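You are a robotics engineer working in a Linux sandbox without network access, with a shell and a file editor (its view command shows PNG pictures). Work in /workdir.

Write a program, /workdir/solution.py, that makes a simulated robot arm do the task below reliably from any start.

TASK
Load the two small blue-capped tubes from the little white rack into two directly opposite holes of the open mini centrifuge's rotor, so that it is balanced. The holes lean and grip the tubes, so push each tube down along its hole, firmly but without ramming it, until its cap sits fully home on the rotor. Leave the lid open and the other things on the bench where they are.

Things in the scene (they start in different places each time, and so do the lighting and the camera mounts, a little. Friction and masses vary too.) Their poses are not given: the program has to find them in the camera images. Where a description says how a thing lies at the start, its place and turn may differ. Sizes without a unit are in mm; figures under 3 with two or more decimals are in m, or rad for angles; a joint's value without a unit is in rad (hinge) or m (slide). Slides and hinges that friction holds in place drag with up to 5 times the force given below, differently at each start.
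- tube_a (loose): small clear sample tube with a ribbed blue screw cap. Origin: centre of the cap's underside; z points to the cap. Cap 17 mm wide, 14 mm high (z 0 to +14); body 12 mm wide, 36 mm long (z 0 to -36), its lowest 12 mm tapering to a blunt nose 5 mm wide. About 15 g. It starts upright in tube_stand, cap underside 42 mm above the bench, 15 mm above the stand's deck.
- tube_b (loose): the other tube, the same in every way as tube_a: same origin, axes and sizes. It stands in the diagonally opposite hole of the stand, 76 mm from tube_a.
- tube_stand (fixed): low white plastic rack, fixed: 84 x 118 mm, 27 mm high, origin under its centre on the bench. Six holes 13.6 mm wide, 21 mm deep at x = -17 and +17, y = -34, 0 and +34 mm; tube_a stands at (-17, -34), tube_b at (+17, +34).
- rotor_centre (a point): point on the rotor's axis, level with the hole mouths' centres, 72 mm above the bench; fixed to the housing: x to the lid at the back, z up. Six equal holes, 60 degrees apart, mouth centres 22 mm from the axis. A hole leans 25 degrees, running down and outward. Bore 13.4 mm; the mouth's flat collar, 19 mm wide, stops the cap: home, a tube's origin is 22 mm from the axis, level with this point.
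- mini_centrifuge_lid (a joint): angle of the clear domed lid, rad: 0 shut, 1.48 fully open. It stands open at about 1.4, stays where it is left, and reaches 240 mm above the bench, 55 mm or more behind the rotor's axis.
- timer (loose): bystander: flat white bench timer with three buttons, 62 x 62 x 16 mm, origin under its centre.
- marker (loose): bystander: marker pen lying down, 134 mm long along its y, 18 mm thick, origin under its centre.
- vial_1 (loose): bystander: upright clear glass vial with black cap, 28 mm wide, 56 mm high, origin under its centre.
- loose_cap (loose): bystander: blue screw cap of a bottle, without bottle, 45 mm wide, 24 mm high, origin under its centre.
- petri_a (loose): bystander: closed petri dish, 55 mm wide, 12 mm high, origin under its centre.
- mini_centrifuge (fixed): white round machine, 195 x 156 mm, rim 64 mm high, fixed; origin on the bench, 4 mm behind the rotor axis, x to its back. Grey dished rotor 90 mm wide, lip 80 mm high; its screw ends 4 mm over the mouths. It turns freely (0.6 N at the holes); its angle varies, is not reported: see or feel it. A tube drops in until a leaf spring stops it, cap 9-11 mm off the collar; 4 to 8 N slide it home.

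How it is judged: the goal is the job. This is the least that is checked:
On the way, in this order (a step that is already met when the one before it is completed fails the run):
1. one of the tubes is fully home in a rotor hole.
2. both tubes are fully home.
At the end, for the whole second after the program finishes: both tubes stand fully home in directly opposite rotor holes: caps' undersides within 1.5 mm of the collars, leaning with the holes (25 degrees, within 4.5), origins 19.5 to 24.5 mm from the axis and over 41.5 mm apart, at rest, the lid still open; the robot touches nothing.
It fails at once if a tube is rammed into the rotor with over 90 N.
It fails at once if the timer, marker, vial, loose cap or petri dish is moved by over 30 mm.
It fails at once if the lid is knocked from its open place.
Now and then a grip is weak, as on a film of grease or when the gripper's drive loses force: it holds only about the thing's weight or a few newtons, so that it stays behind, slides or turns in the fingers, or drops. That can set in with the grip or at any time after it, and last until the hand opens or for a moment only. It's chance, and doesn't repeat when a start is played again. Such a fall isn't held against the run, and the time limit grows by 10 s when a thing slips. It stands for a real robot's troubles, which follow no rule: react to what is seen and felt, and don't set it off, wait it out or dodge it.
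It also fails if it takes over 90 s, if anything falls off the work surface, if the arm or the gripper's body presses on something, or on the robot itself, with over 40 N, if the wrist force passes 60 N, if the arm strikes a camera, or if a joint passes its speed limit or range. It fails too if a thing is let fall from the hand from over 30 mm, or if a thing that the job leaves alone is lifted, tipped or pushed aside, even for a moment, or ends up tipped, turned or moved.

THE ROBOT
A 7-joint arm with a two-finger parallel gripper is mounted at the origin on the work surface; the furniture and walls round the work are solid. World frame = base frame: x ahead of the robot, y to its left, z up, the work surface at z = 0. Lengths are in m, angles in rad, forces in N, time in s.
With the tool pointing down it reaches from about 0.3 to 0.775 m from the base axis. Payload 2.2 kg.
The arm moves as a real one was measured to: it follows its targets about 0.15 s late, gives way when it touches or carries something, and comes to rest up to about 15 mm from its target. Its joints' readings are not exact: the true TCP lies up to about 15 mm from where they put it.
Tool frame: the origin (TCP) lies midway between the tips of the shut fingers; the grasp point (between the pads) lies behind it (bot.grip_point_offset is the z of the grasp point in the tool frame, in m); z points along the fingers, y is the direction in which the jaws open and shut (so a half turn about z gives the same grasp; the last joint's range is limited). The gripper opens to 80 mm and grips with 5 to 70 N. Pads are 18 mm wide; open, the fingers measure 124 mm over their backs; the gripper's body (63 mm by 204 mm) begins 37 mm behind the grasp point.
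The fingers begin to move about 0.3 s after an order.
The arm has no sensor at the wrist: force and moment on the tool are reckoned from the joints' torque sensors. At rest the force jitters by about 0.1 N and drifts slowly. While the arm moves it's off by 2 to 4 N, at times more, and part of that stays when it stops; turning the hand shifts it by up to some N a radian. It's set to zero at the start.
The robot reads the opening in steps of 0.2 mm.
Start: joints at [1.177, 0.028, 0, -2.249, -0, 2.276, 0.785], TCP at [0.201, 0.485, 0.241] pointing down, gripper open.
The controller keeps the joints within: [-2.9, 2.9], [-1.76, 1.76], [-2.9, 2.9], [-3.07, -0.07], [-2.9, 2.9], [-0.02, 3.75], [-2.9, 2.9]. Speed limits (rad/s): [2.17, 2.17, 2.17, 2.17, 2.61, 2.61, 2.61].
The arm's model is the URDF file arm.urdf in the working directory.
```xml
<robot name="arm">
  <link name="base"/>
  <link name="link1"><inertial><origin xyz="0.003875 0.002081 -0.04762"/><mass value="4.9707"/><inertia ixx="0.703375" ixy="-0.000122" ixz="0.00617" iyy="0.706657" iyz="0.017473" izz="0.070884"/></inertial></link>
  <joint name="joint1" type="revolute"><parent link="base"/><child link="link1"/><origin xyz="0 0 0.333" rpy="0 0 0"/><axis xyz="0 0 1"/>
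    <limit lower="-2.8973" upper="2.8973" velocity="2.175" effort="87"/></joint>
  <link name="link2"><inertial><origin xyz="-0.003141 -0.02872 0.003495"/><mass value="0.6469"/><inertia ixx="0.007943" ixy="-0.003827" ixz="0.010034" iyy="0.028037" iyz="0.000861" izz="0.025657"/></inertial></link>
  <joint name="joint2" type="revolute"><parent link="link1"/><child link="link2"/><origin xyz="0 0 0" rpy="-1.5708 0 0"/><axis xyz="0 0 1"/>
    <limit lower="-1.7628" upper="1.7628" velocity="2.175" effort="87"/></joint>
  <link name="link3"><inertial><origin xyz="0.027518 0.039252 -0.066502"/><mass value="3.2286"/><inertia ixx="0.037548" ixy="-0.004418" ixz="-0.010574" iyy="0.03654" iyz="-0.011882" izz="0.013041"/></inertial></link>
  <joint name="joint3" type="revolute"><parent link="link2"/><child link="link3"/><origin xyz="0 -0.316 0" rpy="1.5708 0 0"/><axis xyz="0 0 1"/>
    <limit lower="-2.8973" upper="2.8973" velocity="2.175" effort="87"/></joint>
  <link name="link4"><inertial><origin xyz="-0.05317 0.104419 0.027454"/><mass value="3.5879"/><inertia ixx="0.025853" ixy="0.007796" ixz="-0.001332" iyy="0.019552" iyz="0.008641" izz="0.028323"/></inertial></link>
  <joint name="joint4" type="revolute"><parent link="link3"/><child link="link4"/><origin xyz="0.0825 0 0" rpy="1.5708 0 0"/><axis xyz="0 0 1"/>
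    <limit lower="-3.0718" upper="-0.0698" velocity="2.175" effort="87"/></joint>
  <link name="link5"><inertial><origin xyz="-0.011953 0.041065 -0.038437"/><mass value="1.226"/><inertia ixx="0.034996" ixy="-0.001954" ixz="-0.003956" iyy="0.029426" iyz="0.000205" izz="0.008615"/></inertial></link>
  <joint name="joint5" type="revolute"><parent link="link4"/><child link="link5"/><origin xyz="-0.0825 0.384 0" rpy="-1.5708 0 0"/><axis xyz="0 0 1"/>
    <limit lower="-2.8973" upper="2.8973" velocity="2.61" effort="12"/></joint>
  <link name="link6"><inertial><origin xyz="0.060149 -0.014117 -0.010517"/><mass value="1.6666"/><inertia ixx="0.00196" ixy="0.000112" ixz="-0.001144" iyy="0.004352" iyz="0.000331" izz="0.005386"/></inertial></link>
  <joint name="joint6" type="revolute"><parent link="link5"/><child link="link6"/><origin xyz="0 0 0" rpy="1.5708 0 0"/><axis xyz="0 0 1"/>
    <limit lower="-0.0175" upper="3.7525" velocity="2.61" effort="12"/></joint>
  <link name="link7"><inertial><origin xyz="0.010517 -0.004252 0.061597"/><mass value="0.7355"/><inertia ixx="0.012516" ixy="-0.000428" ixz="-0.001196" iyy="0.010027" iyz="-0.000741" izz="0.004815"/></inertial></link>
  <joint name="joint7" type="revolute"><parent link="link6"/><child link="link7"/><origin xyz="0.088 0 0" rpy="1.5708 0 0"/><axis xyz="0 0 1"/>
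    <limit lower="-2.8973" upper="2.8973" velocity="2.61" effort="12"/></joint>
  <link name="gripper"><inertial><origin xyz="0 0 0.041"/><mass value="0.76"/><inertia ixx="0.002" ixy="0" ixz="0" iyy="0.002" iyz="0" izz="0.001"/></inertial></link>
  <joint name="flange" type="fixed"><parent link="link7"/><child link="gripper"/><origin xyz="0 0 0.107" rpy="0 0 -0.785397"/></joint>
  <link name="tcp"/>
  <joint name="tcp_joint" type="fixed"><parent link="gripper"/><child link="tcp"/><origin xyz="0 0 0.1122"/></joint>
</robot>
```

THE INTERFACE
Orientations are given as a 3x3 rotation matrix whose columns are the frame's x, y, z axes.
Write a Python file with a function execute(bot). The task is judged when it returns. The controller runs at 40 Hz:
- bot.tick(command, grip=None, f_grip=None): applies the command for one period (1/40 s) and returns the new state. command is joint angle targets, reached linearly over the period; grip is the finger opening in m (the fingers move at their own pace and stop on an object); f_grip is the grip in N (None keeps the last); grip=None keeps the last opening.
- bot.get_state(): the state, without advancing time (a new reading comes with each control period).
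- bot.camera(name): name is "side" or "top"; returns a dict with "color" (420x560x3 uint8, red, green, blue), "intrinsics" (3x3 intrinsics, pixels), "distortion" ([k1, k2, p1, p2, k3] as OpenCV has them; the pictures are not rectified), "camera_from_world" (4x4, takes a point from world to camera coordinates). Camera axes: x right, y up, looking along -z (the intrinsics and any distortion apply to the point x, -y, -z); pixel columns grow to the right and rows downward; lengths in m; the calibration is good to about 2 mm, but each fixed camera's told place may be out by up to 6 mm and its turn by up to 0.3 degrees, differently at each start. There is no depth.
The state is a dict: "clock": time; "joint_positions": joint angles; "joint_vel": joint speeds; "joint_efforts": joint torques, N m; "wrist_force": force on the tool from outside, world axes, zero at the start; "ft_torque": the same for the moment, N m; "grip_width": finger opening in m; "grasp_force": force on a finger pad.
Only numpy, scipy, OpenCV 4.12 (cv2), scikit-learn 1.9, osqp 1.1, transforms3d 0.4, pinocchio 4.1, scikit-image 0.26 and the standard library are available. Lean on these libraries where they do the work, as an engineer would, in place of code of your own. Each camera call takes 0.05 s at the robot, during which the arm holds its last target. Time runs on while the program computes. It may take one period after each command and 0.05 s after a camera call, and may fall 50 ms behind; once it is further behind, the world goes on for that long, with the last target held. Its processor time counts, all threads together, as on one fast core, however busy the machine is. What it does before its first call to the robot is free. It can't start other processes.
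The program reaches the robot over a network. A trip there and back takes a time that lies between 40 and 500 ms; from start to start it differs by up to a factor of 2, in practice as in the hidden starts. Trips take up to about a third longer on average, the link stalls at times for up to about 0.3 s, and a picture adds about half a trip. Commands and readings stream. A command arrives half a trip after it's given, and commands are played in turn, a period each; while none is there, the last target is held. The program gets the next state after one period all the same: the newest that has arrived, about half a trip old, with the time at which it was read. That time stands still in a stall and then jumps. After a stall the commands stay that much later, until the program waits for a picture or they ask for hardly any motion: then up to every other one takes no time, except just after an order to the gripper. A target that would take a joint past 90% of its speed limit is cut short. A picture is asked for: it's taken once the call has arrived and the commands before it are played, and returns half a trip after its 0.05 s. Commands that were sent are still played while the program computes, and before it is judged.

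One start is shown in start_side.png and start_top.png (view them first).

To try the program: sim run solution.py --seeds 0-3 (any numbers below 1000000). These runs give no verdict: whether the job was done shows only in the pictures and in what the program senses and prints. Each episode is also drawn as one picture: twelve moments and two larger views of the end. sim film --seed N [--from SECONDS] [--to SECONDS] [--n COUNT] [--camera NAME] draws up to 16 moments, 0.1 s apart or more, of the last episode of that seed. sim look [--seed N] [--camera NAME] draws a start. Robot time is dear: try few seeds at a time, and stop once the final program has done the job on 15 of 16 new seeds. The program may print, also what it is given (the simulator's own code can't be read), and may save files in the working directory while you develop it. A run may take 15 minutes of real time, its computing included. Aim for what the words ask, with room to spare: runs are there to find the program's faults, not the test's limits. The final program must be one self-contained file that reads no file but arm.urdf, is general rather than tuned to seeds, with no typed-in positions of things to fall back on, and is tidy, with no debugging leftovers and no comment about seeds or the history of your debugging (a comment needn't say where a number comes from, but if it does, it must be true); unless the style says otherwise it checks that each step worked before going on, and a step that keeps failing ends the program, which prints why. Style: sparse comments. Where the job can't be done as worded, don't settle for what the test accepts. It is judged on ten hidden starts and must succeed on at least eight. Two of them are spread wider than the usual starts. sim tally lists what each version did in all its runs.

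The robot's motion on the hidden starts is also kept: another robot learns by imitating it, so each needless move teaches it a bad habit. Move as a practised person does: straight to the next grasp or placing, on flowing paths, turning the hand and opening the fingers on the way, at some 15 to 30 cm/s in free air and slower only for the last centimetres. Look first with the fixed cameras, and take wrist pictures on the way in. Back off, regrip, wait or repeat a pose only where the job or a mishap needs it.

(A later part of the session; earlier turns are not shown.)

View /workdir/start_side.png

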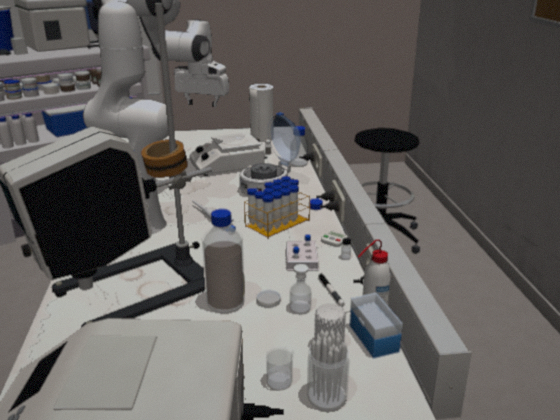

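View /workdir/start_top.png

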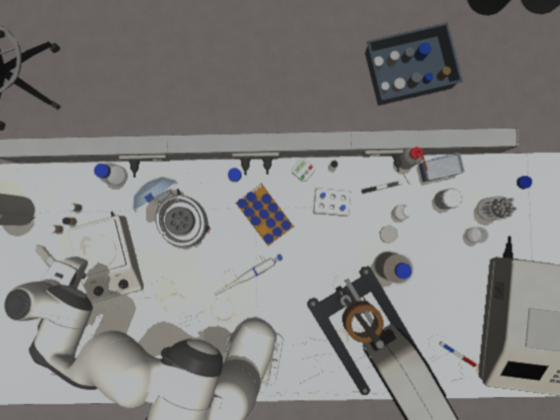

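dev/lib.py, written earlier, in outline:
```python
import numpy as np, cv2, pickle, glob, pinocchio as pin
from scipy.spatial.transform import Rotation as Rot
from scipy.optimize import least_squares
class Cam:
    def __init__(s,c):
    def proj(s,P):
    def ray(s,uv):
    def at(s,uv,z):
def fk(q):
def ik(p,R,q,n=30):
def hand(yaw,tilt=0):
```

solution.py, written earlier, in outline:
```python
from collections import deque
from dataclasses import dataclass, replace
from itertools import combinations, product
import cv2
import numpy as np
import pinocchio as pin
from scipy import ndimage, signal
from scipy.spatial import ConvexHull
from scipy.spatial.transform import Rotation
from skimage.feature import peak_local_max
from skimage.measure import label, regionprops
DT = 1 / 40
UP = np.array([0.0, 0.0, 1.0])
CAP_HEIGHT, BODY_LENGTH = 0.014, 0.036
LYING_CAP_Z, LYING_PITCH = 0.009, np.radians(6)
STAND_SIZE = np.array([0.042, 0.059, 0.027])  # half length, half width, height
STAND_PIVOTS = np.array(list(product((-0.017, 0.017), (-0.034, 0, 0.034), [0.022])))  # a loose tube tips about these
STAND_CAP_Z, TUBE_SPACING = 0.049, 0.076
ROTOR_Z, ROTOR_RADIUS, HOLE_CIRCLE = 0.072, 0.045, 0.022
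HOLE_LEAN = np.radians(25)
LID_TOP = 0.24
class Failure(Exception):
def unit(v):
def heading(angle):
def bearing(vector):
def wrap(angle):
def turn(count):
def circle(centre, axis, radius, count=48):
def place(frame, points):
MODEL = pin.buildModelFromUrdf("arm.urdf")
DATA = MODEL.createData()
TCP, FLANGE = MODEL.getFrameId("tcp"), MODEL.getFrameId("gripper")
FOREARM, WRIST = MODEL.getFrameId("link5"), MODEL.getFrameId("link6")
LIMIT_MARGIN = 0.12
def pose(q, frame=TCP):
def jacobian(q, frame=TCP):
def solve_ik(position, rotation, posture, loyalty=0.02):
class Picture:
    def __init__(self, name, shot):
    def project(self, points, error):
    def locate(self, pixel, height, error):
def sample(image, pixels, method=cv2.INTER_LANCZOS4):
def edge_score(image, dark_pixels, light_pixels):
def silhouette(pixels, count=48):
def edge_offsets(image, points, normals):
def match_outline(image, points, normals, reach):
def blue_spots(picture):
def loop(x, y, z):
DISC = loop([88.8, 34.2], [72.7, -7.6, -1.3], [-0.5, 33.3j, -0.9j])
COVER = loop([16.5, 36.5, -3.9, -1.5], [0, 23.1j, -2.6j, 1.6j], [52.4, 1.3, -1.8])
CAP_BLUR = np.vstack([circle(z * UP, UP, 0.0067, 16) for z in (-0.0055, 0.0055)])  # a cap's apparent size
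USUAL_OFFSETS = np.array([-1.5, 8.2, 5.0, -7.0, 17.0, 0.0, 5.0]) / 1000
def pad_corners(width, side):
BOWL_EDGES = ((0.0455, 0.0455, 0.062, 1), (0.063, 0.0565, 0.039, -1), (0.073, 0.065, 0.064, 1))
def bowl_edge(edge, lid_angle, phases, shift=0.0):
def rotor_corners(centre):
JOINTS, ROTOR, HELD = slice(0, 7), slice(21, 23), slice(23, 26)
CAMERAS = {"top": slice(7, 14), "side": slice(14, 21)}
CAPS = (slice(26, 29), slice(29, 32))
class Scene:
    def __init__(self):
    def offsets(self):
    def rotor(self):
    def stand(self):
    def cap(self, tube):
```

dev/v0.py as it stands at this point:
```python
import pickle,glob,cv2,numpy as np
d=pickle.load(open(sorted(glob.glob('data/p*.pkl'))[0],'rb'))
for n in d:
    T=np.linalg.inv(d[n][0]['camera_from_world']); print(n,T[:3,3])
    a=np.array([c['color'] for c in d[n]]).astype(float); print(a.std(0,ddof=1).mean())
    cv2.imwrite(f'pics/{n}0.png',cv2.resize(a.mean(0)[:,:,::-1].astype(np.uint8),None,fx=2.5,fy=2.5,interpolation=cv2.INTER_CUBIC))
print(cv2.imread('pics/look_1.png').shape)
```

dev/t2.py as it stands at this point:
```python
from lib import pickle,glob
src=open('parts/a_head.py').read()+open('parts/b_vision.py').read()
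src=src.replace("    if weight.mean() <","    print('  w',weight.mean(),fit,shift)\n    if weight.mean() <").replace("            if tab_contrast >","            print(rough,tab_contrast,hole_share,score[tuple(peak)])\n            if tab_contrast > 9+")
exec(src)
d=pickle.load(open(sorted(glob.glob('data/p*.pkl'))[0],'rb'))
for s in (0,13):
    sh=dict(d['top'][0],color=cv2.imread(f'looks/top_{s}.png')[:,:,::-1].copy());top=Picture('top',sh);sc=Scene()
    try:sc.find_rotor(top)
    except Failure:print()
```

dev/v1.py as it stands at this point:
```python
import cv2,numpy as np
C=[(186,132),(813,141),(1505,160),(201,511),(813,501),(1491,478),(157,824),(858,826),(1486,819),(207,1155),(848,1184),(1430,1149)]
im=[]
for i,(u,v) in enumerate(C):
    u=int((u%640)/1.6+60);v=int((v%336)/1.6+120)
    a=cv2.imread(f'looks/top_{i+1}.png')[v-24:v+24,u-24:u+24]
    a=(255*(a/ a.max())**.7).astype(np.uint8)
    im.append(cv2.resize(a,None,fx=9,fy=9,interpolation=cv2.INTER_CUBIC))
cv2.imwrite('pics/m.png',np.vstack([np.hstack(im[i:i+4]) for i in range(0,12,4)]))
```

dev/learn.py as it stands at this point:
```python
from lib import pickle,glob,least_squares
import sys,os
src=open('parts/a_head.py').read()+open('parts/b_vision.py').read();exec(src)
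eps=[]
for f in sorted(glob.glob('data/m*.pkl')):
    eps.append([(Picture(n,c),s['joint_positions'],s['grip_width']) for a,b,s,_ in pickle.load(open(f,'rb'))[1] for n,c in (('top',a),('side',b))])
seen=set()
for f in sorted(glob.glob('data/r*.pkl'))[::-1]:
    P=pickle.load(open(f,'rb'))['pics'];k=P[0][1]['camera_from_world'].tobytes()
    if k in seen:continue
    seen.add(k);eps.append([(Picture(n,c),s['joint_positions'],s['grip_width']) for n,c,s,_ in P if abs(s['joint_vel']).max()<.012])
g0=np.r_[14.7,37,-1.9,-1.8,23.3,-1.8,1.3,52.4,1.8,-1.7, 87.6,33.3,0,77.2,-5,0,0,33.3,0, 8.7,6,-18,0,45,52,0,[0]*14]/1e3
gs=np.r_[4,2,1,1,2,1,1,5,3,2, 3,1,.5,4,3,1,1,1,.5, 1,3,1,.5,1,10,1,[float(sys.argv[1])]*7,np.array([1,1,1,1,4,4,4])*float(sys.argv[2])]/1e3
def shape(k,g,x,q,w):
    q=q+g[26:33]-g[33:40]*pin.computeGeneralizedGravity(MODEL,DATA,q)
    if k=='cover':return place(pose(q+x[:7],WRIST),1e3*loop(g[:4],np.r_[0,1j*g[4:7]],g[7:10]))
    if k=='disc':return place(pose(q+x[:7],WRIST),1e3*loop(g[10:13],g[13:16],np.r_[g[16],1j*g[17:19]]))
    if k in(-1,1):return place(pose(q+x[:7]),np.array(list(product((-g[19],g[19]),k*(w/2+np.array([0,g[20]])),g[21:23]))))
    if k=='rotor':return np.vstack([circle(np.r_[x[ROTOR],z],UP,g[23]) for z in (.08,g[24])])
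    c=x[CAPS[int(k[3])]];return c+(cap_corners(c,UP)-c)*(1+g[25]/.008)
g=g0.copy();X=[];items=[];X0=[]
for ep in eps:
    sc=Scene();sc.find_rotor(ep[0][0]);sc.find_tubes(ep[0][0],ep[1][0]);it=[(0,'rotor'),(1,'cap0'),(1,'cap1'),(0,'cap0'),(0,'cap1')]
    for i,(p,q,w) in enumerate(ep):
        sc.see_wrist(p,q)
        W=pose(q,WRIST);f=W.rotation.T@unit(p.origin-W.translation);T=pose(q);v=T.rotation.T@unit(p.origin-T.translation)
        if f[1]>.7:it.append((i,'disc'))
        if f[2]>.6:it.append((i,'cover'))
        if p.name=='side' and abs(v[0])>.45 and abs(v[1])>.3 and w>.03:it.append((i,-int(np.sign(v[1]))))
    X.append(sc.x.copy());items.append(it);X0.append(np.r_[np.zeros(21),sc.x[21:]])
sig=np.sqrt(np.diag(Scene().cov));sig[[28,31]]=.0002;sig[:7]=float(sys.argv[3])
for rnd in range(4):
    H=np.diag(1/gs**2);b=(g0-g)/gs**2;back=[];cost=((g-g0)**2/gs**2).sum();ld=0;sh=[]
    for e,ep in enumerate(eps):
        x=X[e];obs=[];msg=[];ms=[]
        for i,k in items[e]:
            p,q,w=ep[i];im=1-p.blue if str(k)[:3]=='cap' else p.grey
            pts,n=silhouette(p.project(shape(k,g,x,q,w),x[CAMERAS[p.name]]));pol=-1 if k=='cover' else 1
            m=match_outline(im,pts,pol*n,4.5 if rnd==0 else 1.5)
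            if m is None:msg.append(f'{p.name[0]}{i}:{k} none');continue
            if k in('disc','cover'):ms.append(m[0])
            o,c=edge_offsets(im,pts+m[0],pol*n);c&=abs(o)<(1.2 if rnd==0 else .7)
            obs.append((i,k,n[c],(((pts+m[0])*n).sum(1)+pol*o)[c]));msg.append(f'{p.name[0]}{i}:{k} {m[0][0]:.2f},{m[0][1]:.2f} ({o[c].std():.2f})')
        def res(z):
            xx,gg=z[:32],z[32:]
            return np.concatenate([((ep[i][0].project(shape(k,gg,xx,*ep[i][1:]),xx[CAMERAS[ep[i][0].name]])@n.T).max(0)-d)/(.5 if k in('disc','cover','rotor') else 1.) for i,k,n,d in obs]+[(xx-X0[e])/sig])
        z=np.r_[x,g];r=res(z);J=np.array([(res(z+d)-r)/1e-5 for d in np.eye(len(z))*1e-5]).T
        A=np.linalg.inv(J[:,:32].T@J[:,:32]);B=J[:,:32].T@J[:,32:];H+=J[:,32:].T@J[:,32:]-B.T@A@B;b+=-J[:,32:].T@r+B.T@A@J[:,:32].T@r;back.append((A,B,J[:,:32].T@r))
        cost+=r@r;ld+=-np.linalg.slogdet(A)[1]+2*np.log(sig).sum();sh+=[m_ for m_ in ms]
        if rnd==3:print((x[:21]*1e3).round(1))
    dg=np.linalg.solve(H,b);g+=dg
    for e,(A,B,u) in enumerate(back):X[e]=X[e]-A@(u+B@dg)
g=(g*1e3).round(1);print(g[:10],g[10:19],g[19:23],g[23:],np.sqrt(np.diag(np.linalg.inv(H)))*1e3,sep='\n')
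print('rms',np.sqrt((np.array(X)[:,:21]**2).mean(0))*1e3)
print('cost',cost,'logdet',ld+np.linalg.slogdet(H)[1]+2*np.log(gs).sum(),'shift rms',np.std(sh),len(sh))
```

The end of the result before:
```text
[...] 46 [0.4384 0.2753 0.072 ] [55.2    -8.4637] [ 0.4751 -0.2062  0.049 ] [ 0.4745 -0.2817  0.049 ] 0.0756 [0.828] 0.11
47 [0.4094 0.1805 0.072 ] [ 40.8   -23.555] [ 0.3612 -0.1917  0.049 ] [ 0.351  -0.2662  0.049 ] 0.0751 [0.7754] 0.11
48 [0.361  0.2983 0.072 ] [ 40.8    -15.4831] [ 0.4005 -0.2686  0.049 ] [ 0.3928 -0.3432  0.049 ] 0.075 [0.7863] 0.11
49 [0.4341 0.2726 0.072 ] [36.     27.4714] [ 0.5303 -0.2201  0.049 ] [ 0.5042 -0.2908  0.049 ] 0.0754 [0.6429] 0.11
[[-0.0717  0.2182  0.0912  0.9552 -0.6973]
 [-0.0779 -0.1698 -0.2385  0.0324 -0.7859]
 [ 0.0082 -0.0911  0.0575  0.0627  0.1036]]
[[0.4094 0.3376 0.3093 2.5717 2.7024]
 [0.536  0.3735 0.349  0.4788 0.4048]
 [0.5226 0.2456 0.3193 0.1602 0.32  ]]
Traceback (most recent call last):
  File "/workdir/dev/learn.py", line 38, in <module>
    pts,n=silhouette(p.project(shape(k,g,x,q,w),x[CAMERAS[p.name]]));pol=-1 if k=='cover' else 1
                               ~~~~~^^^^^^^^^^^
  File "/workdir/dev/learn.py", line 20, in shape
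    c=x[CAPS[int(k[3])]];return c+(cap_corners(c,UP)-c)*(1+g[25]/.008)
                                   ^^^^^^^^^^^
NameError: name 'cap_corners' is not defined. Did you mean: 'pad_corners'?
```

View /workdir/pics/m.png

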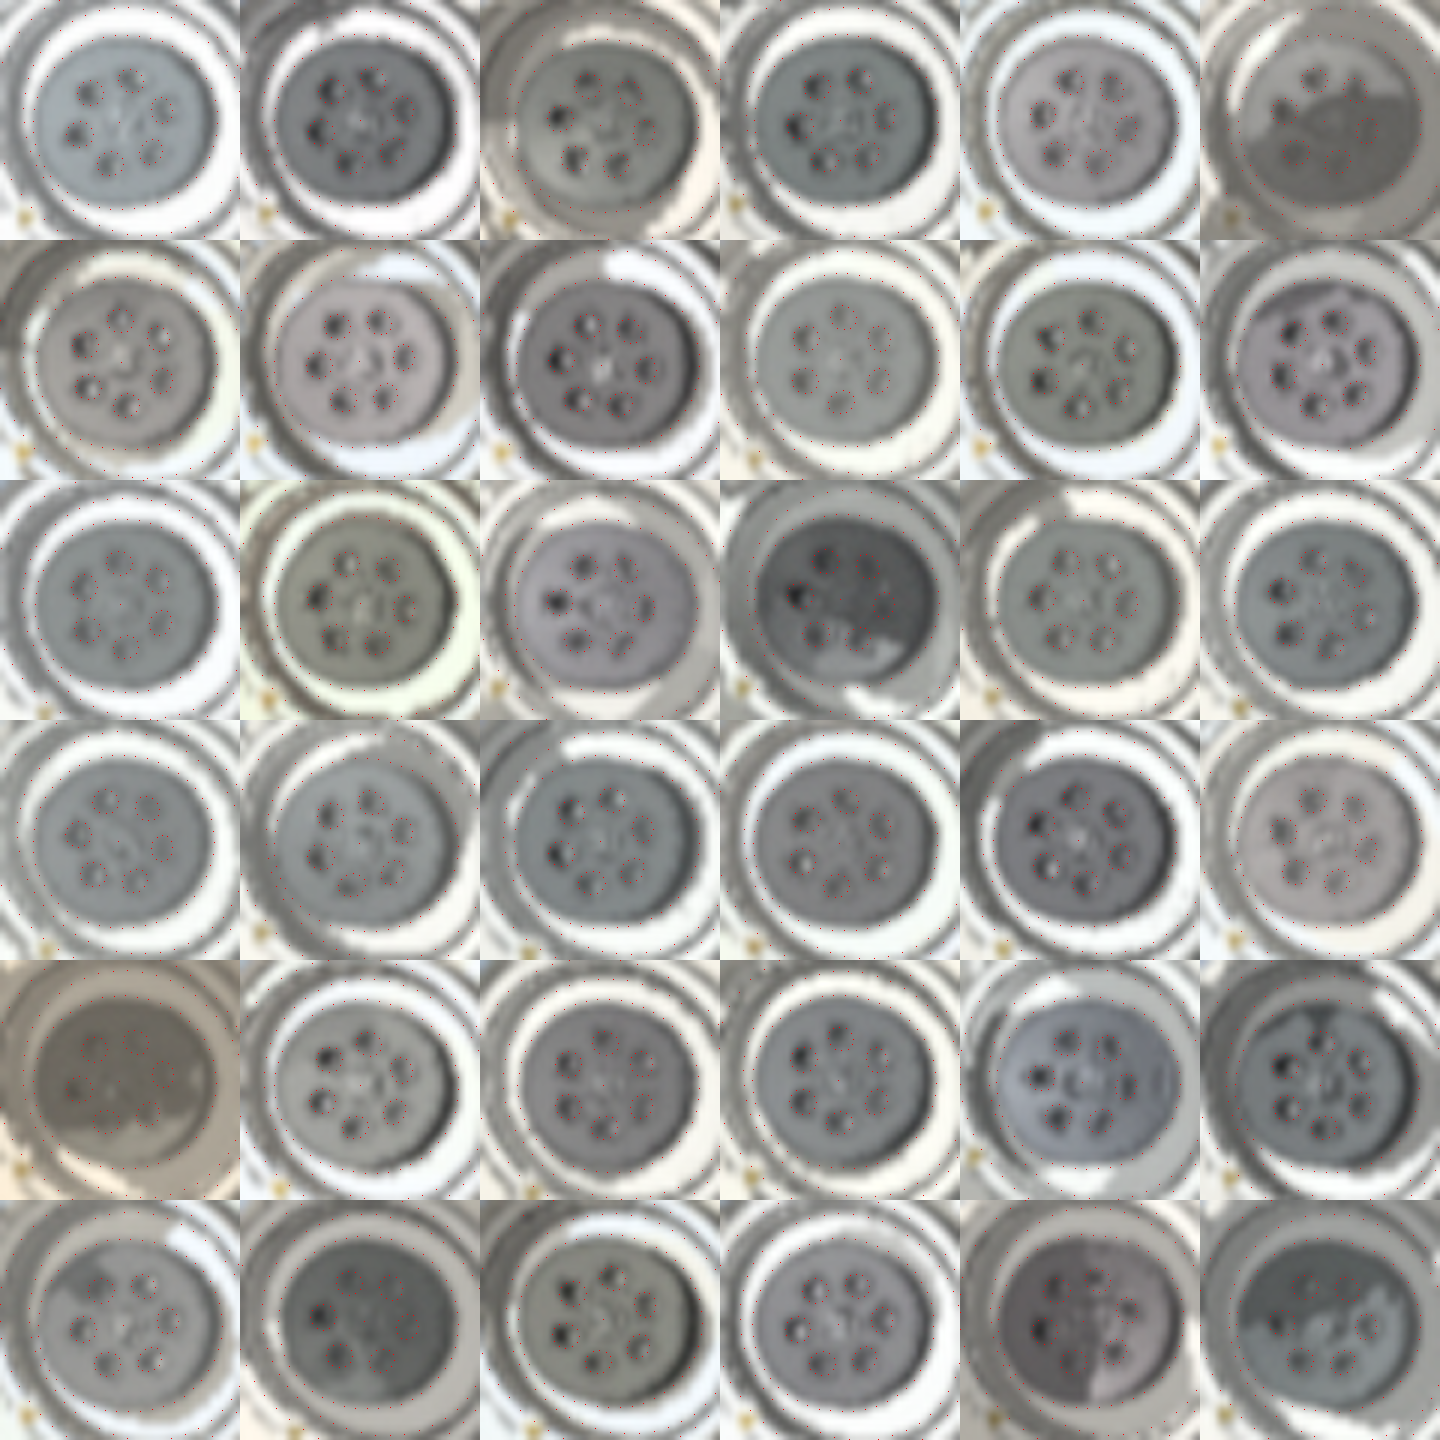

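```bash
cd /workdir; cat > dev/t6.py <<'E'
from lib import pickle,glob
import sys;sys.path.insert(0,'.')
from solution import *
d=pickle.load(open(sorted(glob.glob('data/p*.pkl'))[0],'rb'))
def harm(sc,top,mode):
    an=turn(120);rs=np.linspace(.018,.028,6);L=np.log(sample(top.grey,sc.project(top,sc.rotor+rs[:,None,None]*heading(an))).clip(.02))
    if mode==0:dk=-L
    else:
        dk=ndimage.black_tophat(L,size=(1,15),mode='wrap')
        if mode==2:dk=np.tanh(dk/np.percentile(dk,85))
    h=np.mean(dk*np.exp(6j*an));return np.degrees(np.angle(h)/6),abs(h)
out=[];E=[]
for s in range(50):
    sh=dict(d['top'][0],color=cv2.imread(f'looks/top_{s}.png')[:,:,::-1].copy());top=Picture('top',sh);sc=Scene();sc.find_rotor(top);r=np.array([harm(sc,top,m) for m in range(3)]);df=(r[:,0]-r[0,0]+30)%60-30;E.append(df)
    if abs(df).max()>2.5 or s in(19,29,38,44,48,49,11):
        print(s,r[:,0].round(1),r[:,1].round(3));c=np.round(sc.project(top,sc.rotor)).astype(int)-13;a=top.grey[c[1]:c[1]+26,c[0]:c[0]+26];lo,hi=a[4:-4,4:-4].min(),a[5:-5,5:-5].max()
        im=cv2.cvtColor(cv2.resize((255*((a-lo)/(hi-lo)).clip(0,1)**.6).astype('u1'),None,fx=16,fy=16,interpolation=cv2.INTER_CUBIC),8)
        for m,col in((0,(0,0,255)),(2,(0,255,0))):
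            for k in range(6):
                for p in sc.project(top,circle(*sc.hole(np.radians(r[m,0]+60*k)),.0067,16)):cv2.circle(im,tuple(((p-c+.5)*16).astype(int)),1,col,-1)
        out.append(im)
print(np.median(E,0),np.std(E,0));out+=[out[0]*0]*(-len(out)%4);cv2.imwrite('pics/m.png',np.vstack([np.hstack(out[i:i+4]) for i in range(0,len(out),4)]))
for f in sorted(glob.glob('data/r*.pkl')):
    e=pickle.load(open(f,'rb'));sc=Scene();sc.x=e['x'];T=[Picture('top',p[1]) for p in e['pics'] if p[0]=='top']
    sp=[p for _,p in sc.cap_spots(T[-1],.081) if np.linalg.norm(p-sc.rotor)<.035]
    print(np.round([[harm(sc,t,m)[0] for m in range(3)] for t in T[:2]],1).tolist())
E
OMP_NUM_THREADS=1 python3 dev/t6.py; sed -i 's/^eps=\[\]/cap_corners=lambda c,a:np.vstack([circle(c+e*.014*a,a,.0085,16) for e in(-.5,.5)])\neps=[]/; s/X.append(sc.x.copy())/sc.x[:7]=0;X.append(sc.x.copy())/; s/^g=g0.copy()/g=g0.copy();g[26:33]=USUAL_OFFSETS;g[25]=-.0017;g[10:19]=np.array([88.8,34.2,0,72.7,-7.6,-1.3,-.5,33.3,-.9])\/1e3/' dev/learn.py; OMP_NUM_THREADS=1 python3 dev/learn.py 8 .0001 .002 | tail -24
```

View /workdir/pics/m.png

```text
11 [-0.6  0.1 -0.5] [0.039 0.041 0.116]
19 [16.9 17.5 17.4] [0.068 0.046 0.156]
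29 [23.3 22.6 21.7] [0.092 0.074 0.159]
38 [-19.7 -20.6 -20.8] [0.024 0.018 0.131]
44 [-23.8 -24.1 -23.9] [0.07  0.063 0.173]
48 [-15.5 -17.1 -17. ] [0.078 0.07  0.152]
49 [27.3 27.7 28.2] [0.077 0.058 0.17 ]
[ 0.      0.0014 -0.0824] [0.     0.3604 0.4175]
[[4.2, 4.5, 3.7], [4.2, 4.5, 3.8]]
[[21.9, 21.8, 22.2], [21.8, 21.7, 22.2]]
[[-14.4, -14.7, -14.4], [-14.4, -14.7, -14.5]]
[[16.8, 16.8, 16.7], [16.8, 16.8, 16.7]]
[[18.1, 18.0, 18.0], [18.2, 18.0, 18.0]]
[[7.7, 7.7, 7.4], [7.7, 7.7, 7.3]]
[[-5.7, -5.9, -6.0], [-5.8, -5.9, -6.0]]
[[-2.9, -2.8, -3.1], [-2.9, -2.8, -3.0]]
[[24.0, 24.0, 23.9], [24.1, 24.1, 24.0]]
[[0.1, 0.7, 0.2], [0.0, 0.8, 0.2]]
[[22.6, 22.5, 22.4], [22.5, 22.5, 22.3]]
[[14.2, 14.2, 14.4], [14.1, 14.2, 14.4]]
[[0.1, 0.7, 0.2], [0.3, 1.0, 0.6]]
[[22.6, 22.5, 22.4], [22.6, 22.6, 22.4]]
[[14.2, 14.2, 14.4], [14.2, 14.3, 14.4]]
[-0.8  0.6 -0.6  0.5  0.7 -1.4  0.2 -2.6 -0.2 -1.1  1.1 -0.9  1.9  1.2 -0.3  0.7  2.8  2.2 -0.8  0.1  0.3]
[ 0.4  0.3 -0.4 -0.1  1.1  0.2  0.  -5.9 -1.2 -0.6  1.1 -0.9  2.2  0.2  1.5 -0.5  2.9  3.1 -3.5  0.2  0.1]
[ 0.4 -1.4 -1.   0.2  1.  -1.  -0.   1.   1.  -0.4  1.1 -2.6  1.2 -0.5 -0.1 -2.7 -0.8  3.  -1.5  0.7 -0.9]
[ 0.9 -0.1  0.8  0.1 -0.3 -0.7 -0.   3.1  1.  -0.3 -3.4  0.5  0.6 -0.1  0.1  0.3 -4.3  0.8 -0.8 -2.4  1.1]
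[ 0.2 -0.3  0.5 -1.2 -0.6  1.6  0.1 -0.1  0.2 -1.7  0.6  1.7 -3.1  2.2 -0.  -3.1 -0.6  1.1  3.5 -0.4 -2.3]
[ 0.9  0.9  1.3  0.4  0.3  1.2  0.1  0.4  0.6 -0.6  1.8  0.1 -2.7  0.   3.6 -2.3  1.8  1.2 -1.   0.6 -1.6]
[-0.4  1.2  0.3  0.9  0.3  0.1  0.1 -0.7 -0.4  1.5 -0.9  0.3  2.6 -1.2  0.7  0.2  0.7  3.2 -2.1 -1.7  0.5]
[-0.6 -0.3 -0.5  0.9 -0.1  0.1 -0.1  0.7  1.2 -1.6  0.   0.4  0.9  0.9 -2.1  2.4  1.6 -1.7  0.9 -0.1  0.7]
[-0.1 -0.  -0.5 -1.  -1.2 -0.1  0.  -0.6  0.7 -1.9 -0.   2.9 -2.   1.8 -0.2 -1.   0.7 -3.3  3.1 -1.8 -1.6]
[ 0.3  0.1  0.9  0.3  0.2 -0.4  0.1 -2.8 -0.9 -3.7  1.6 -0.1  1.4  0.3 -0.5 -0.6  0.3  3.6  0.  -2.5 -0.2]
[-0.9  0.5  0.2 -0.4  0.4  0.2 -0.1  2.9 -2.6  3.  -1.3  0.5  3.5  0.1 -0.8  2.8  3.2  2.5 -2.1 -0.4  1.8]
[-0.2 -0.9  0.2 -0.5  0.2  0.4  0.1  3.2 -3.2  1.2 -0.3 -3.2  0.2 -0.1 -2.1  0.6  1.3 -1.1  1.8  0.9 -0.3]
[ 0.1 -0.2 -0.9 -0.5 -0.8 -0.1  0.2 -3.3 -1.  -1.9  0.6  0.1  2.9  1.1 -2.  -0.4  2.1  1.4 -2.1  1.3 -0.5]
[16.7 36.5 -4.2 -1.5 22.9 -2.7  1.5 52.5  1.1 -1.9]
[89.1 34.3 -0.2 72.5 -7.7 -1.4 -0.6 33.3 -1.2]
[  7.7   8.2 -17.4  -1.7]
[44.8 48.7 -1.6 -0.6  8.2  4.5 -7.2 19.4  0.5  9.2  0.   0.   0.   0.  -0.  -0.   0. ]
[0.3437 0.2204 0.3085 0.2538 0.1491 0.1535 0.1759 0.1925 0.1419 0.1407 0.3593 0.06   0.3056 0.3049 0.1519 0.175  0.2316 0.0592 0.3028 0.2889 0.401  0.2842 0.2527 0.1163
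 1.861  0.0502 1.5275 0.7477 1.5716 0.8956 2.1008 1.5181 7.1317 0.0001 0.0001 0.0001 0.0001 0.0004 0.0004 0.0004]
rms [0.5385 0.6747 0.6829 0.5989 0.6808 0.7665 0.0984 2.5936 1.3868 1.7458 1.386  1.507  2.1624 0.9508 1.5809 1.7013 2.2375 2.4201 2.0595 1.3026 1.1157]
cost 1364.4679132833876 logdet 1442.9485275598931 shift rms 0.07032179246334753 110
```

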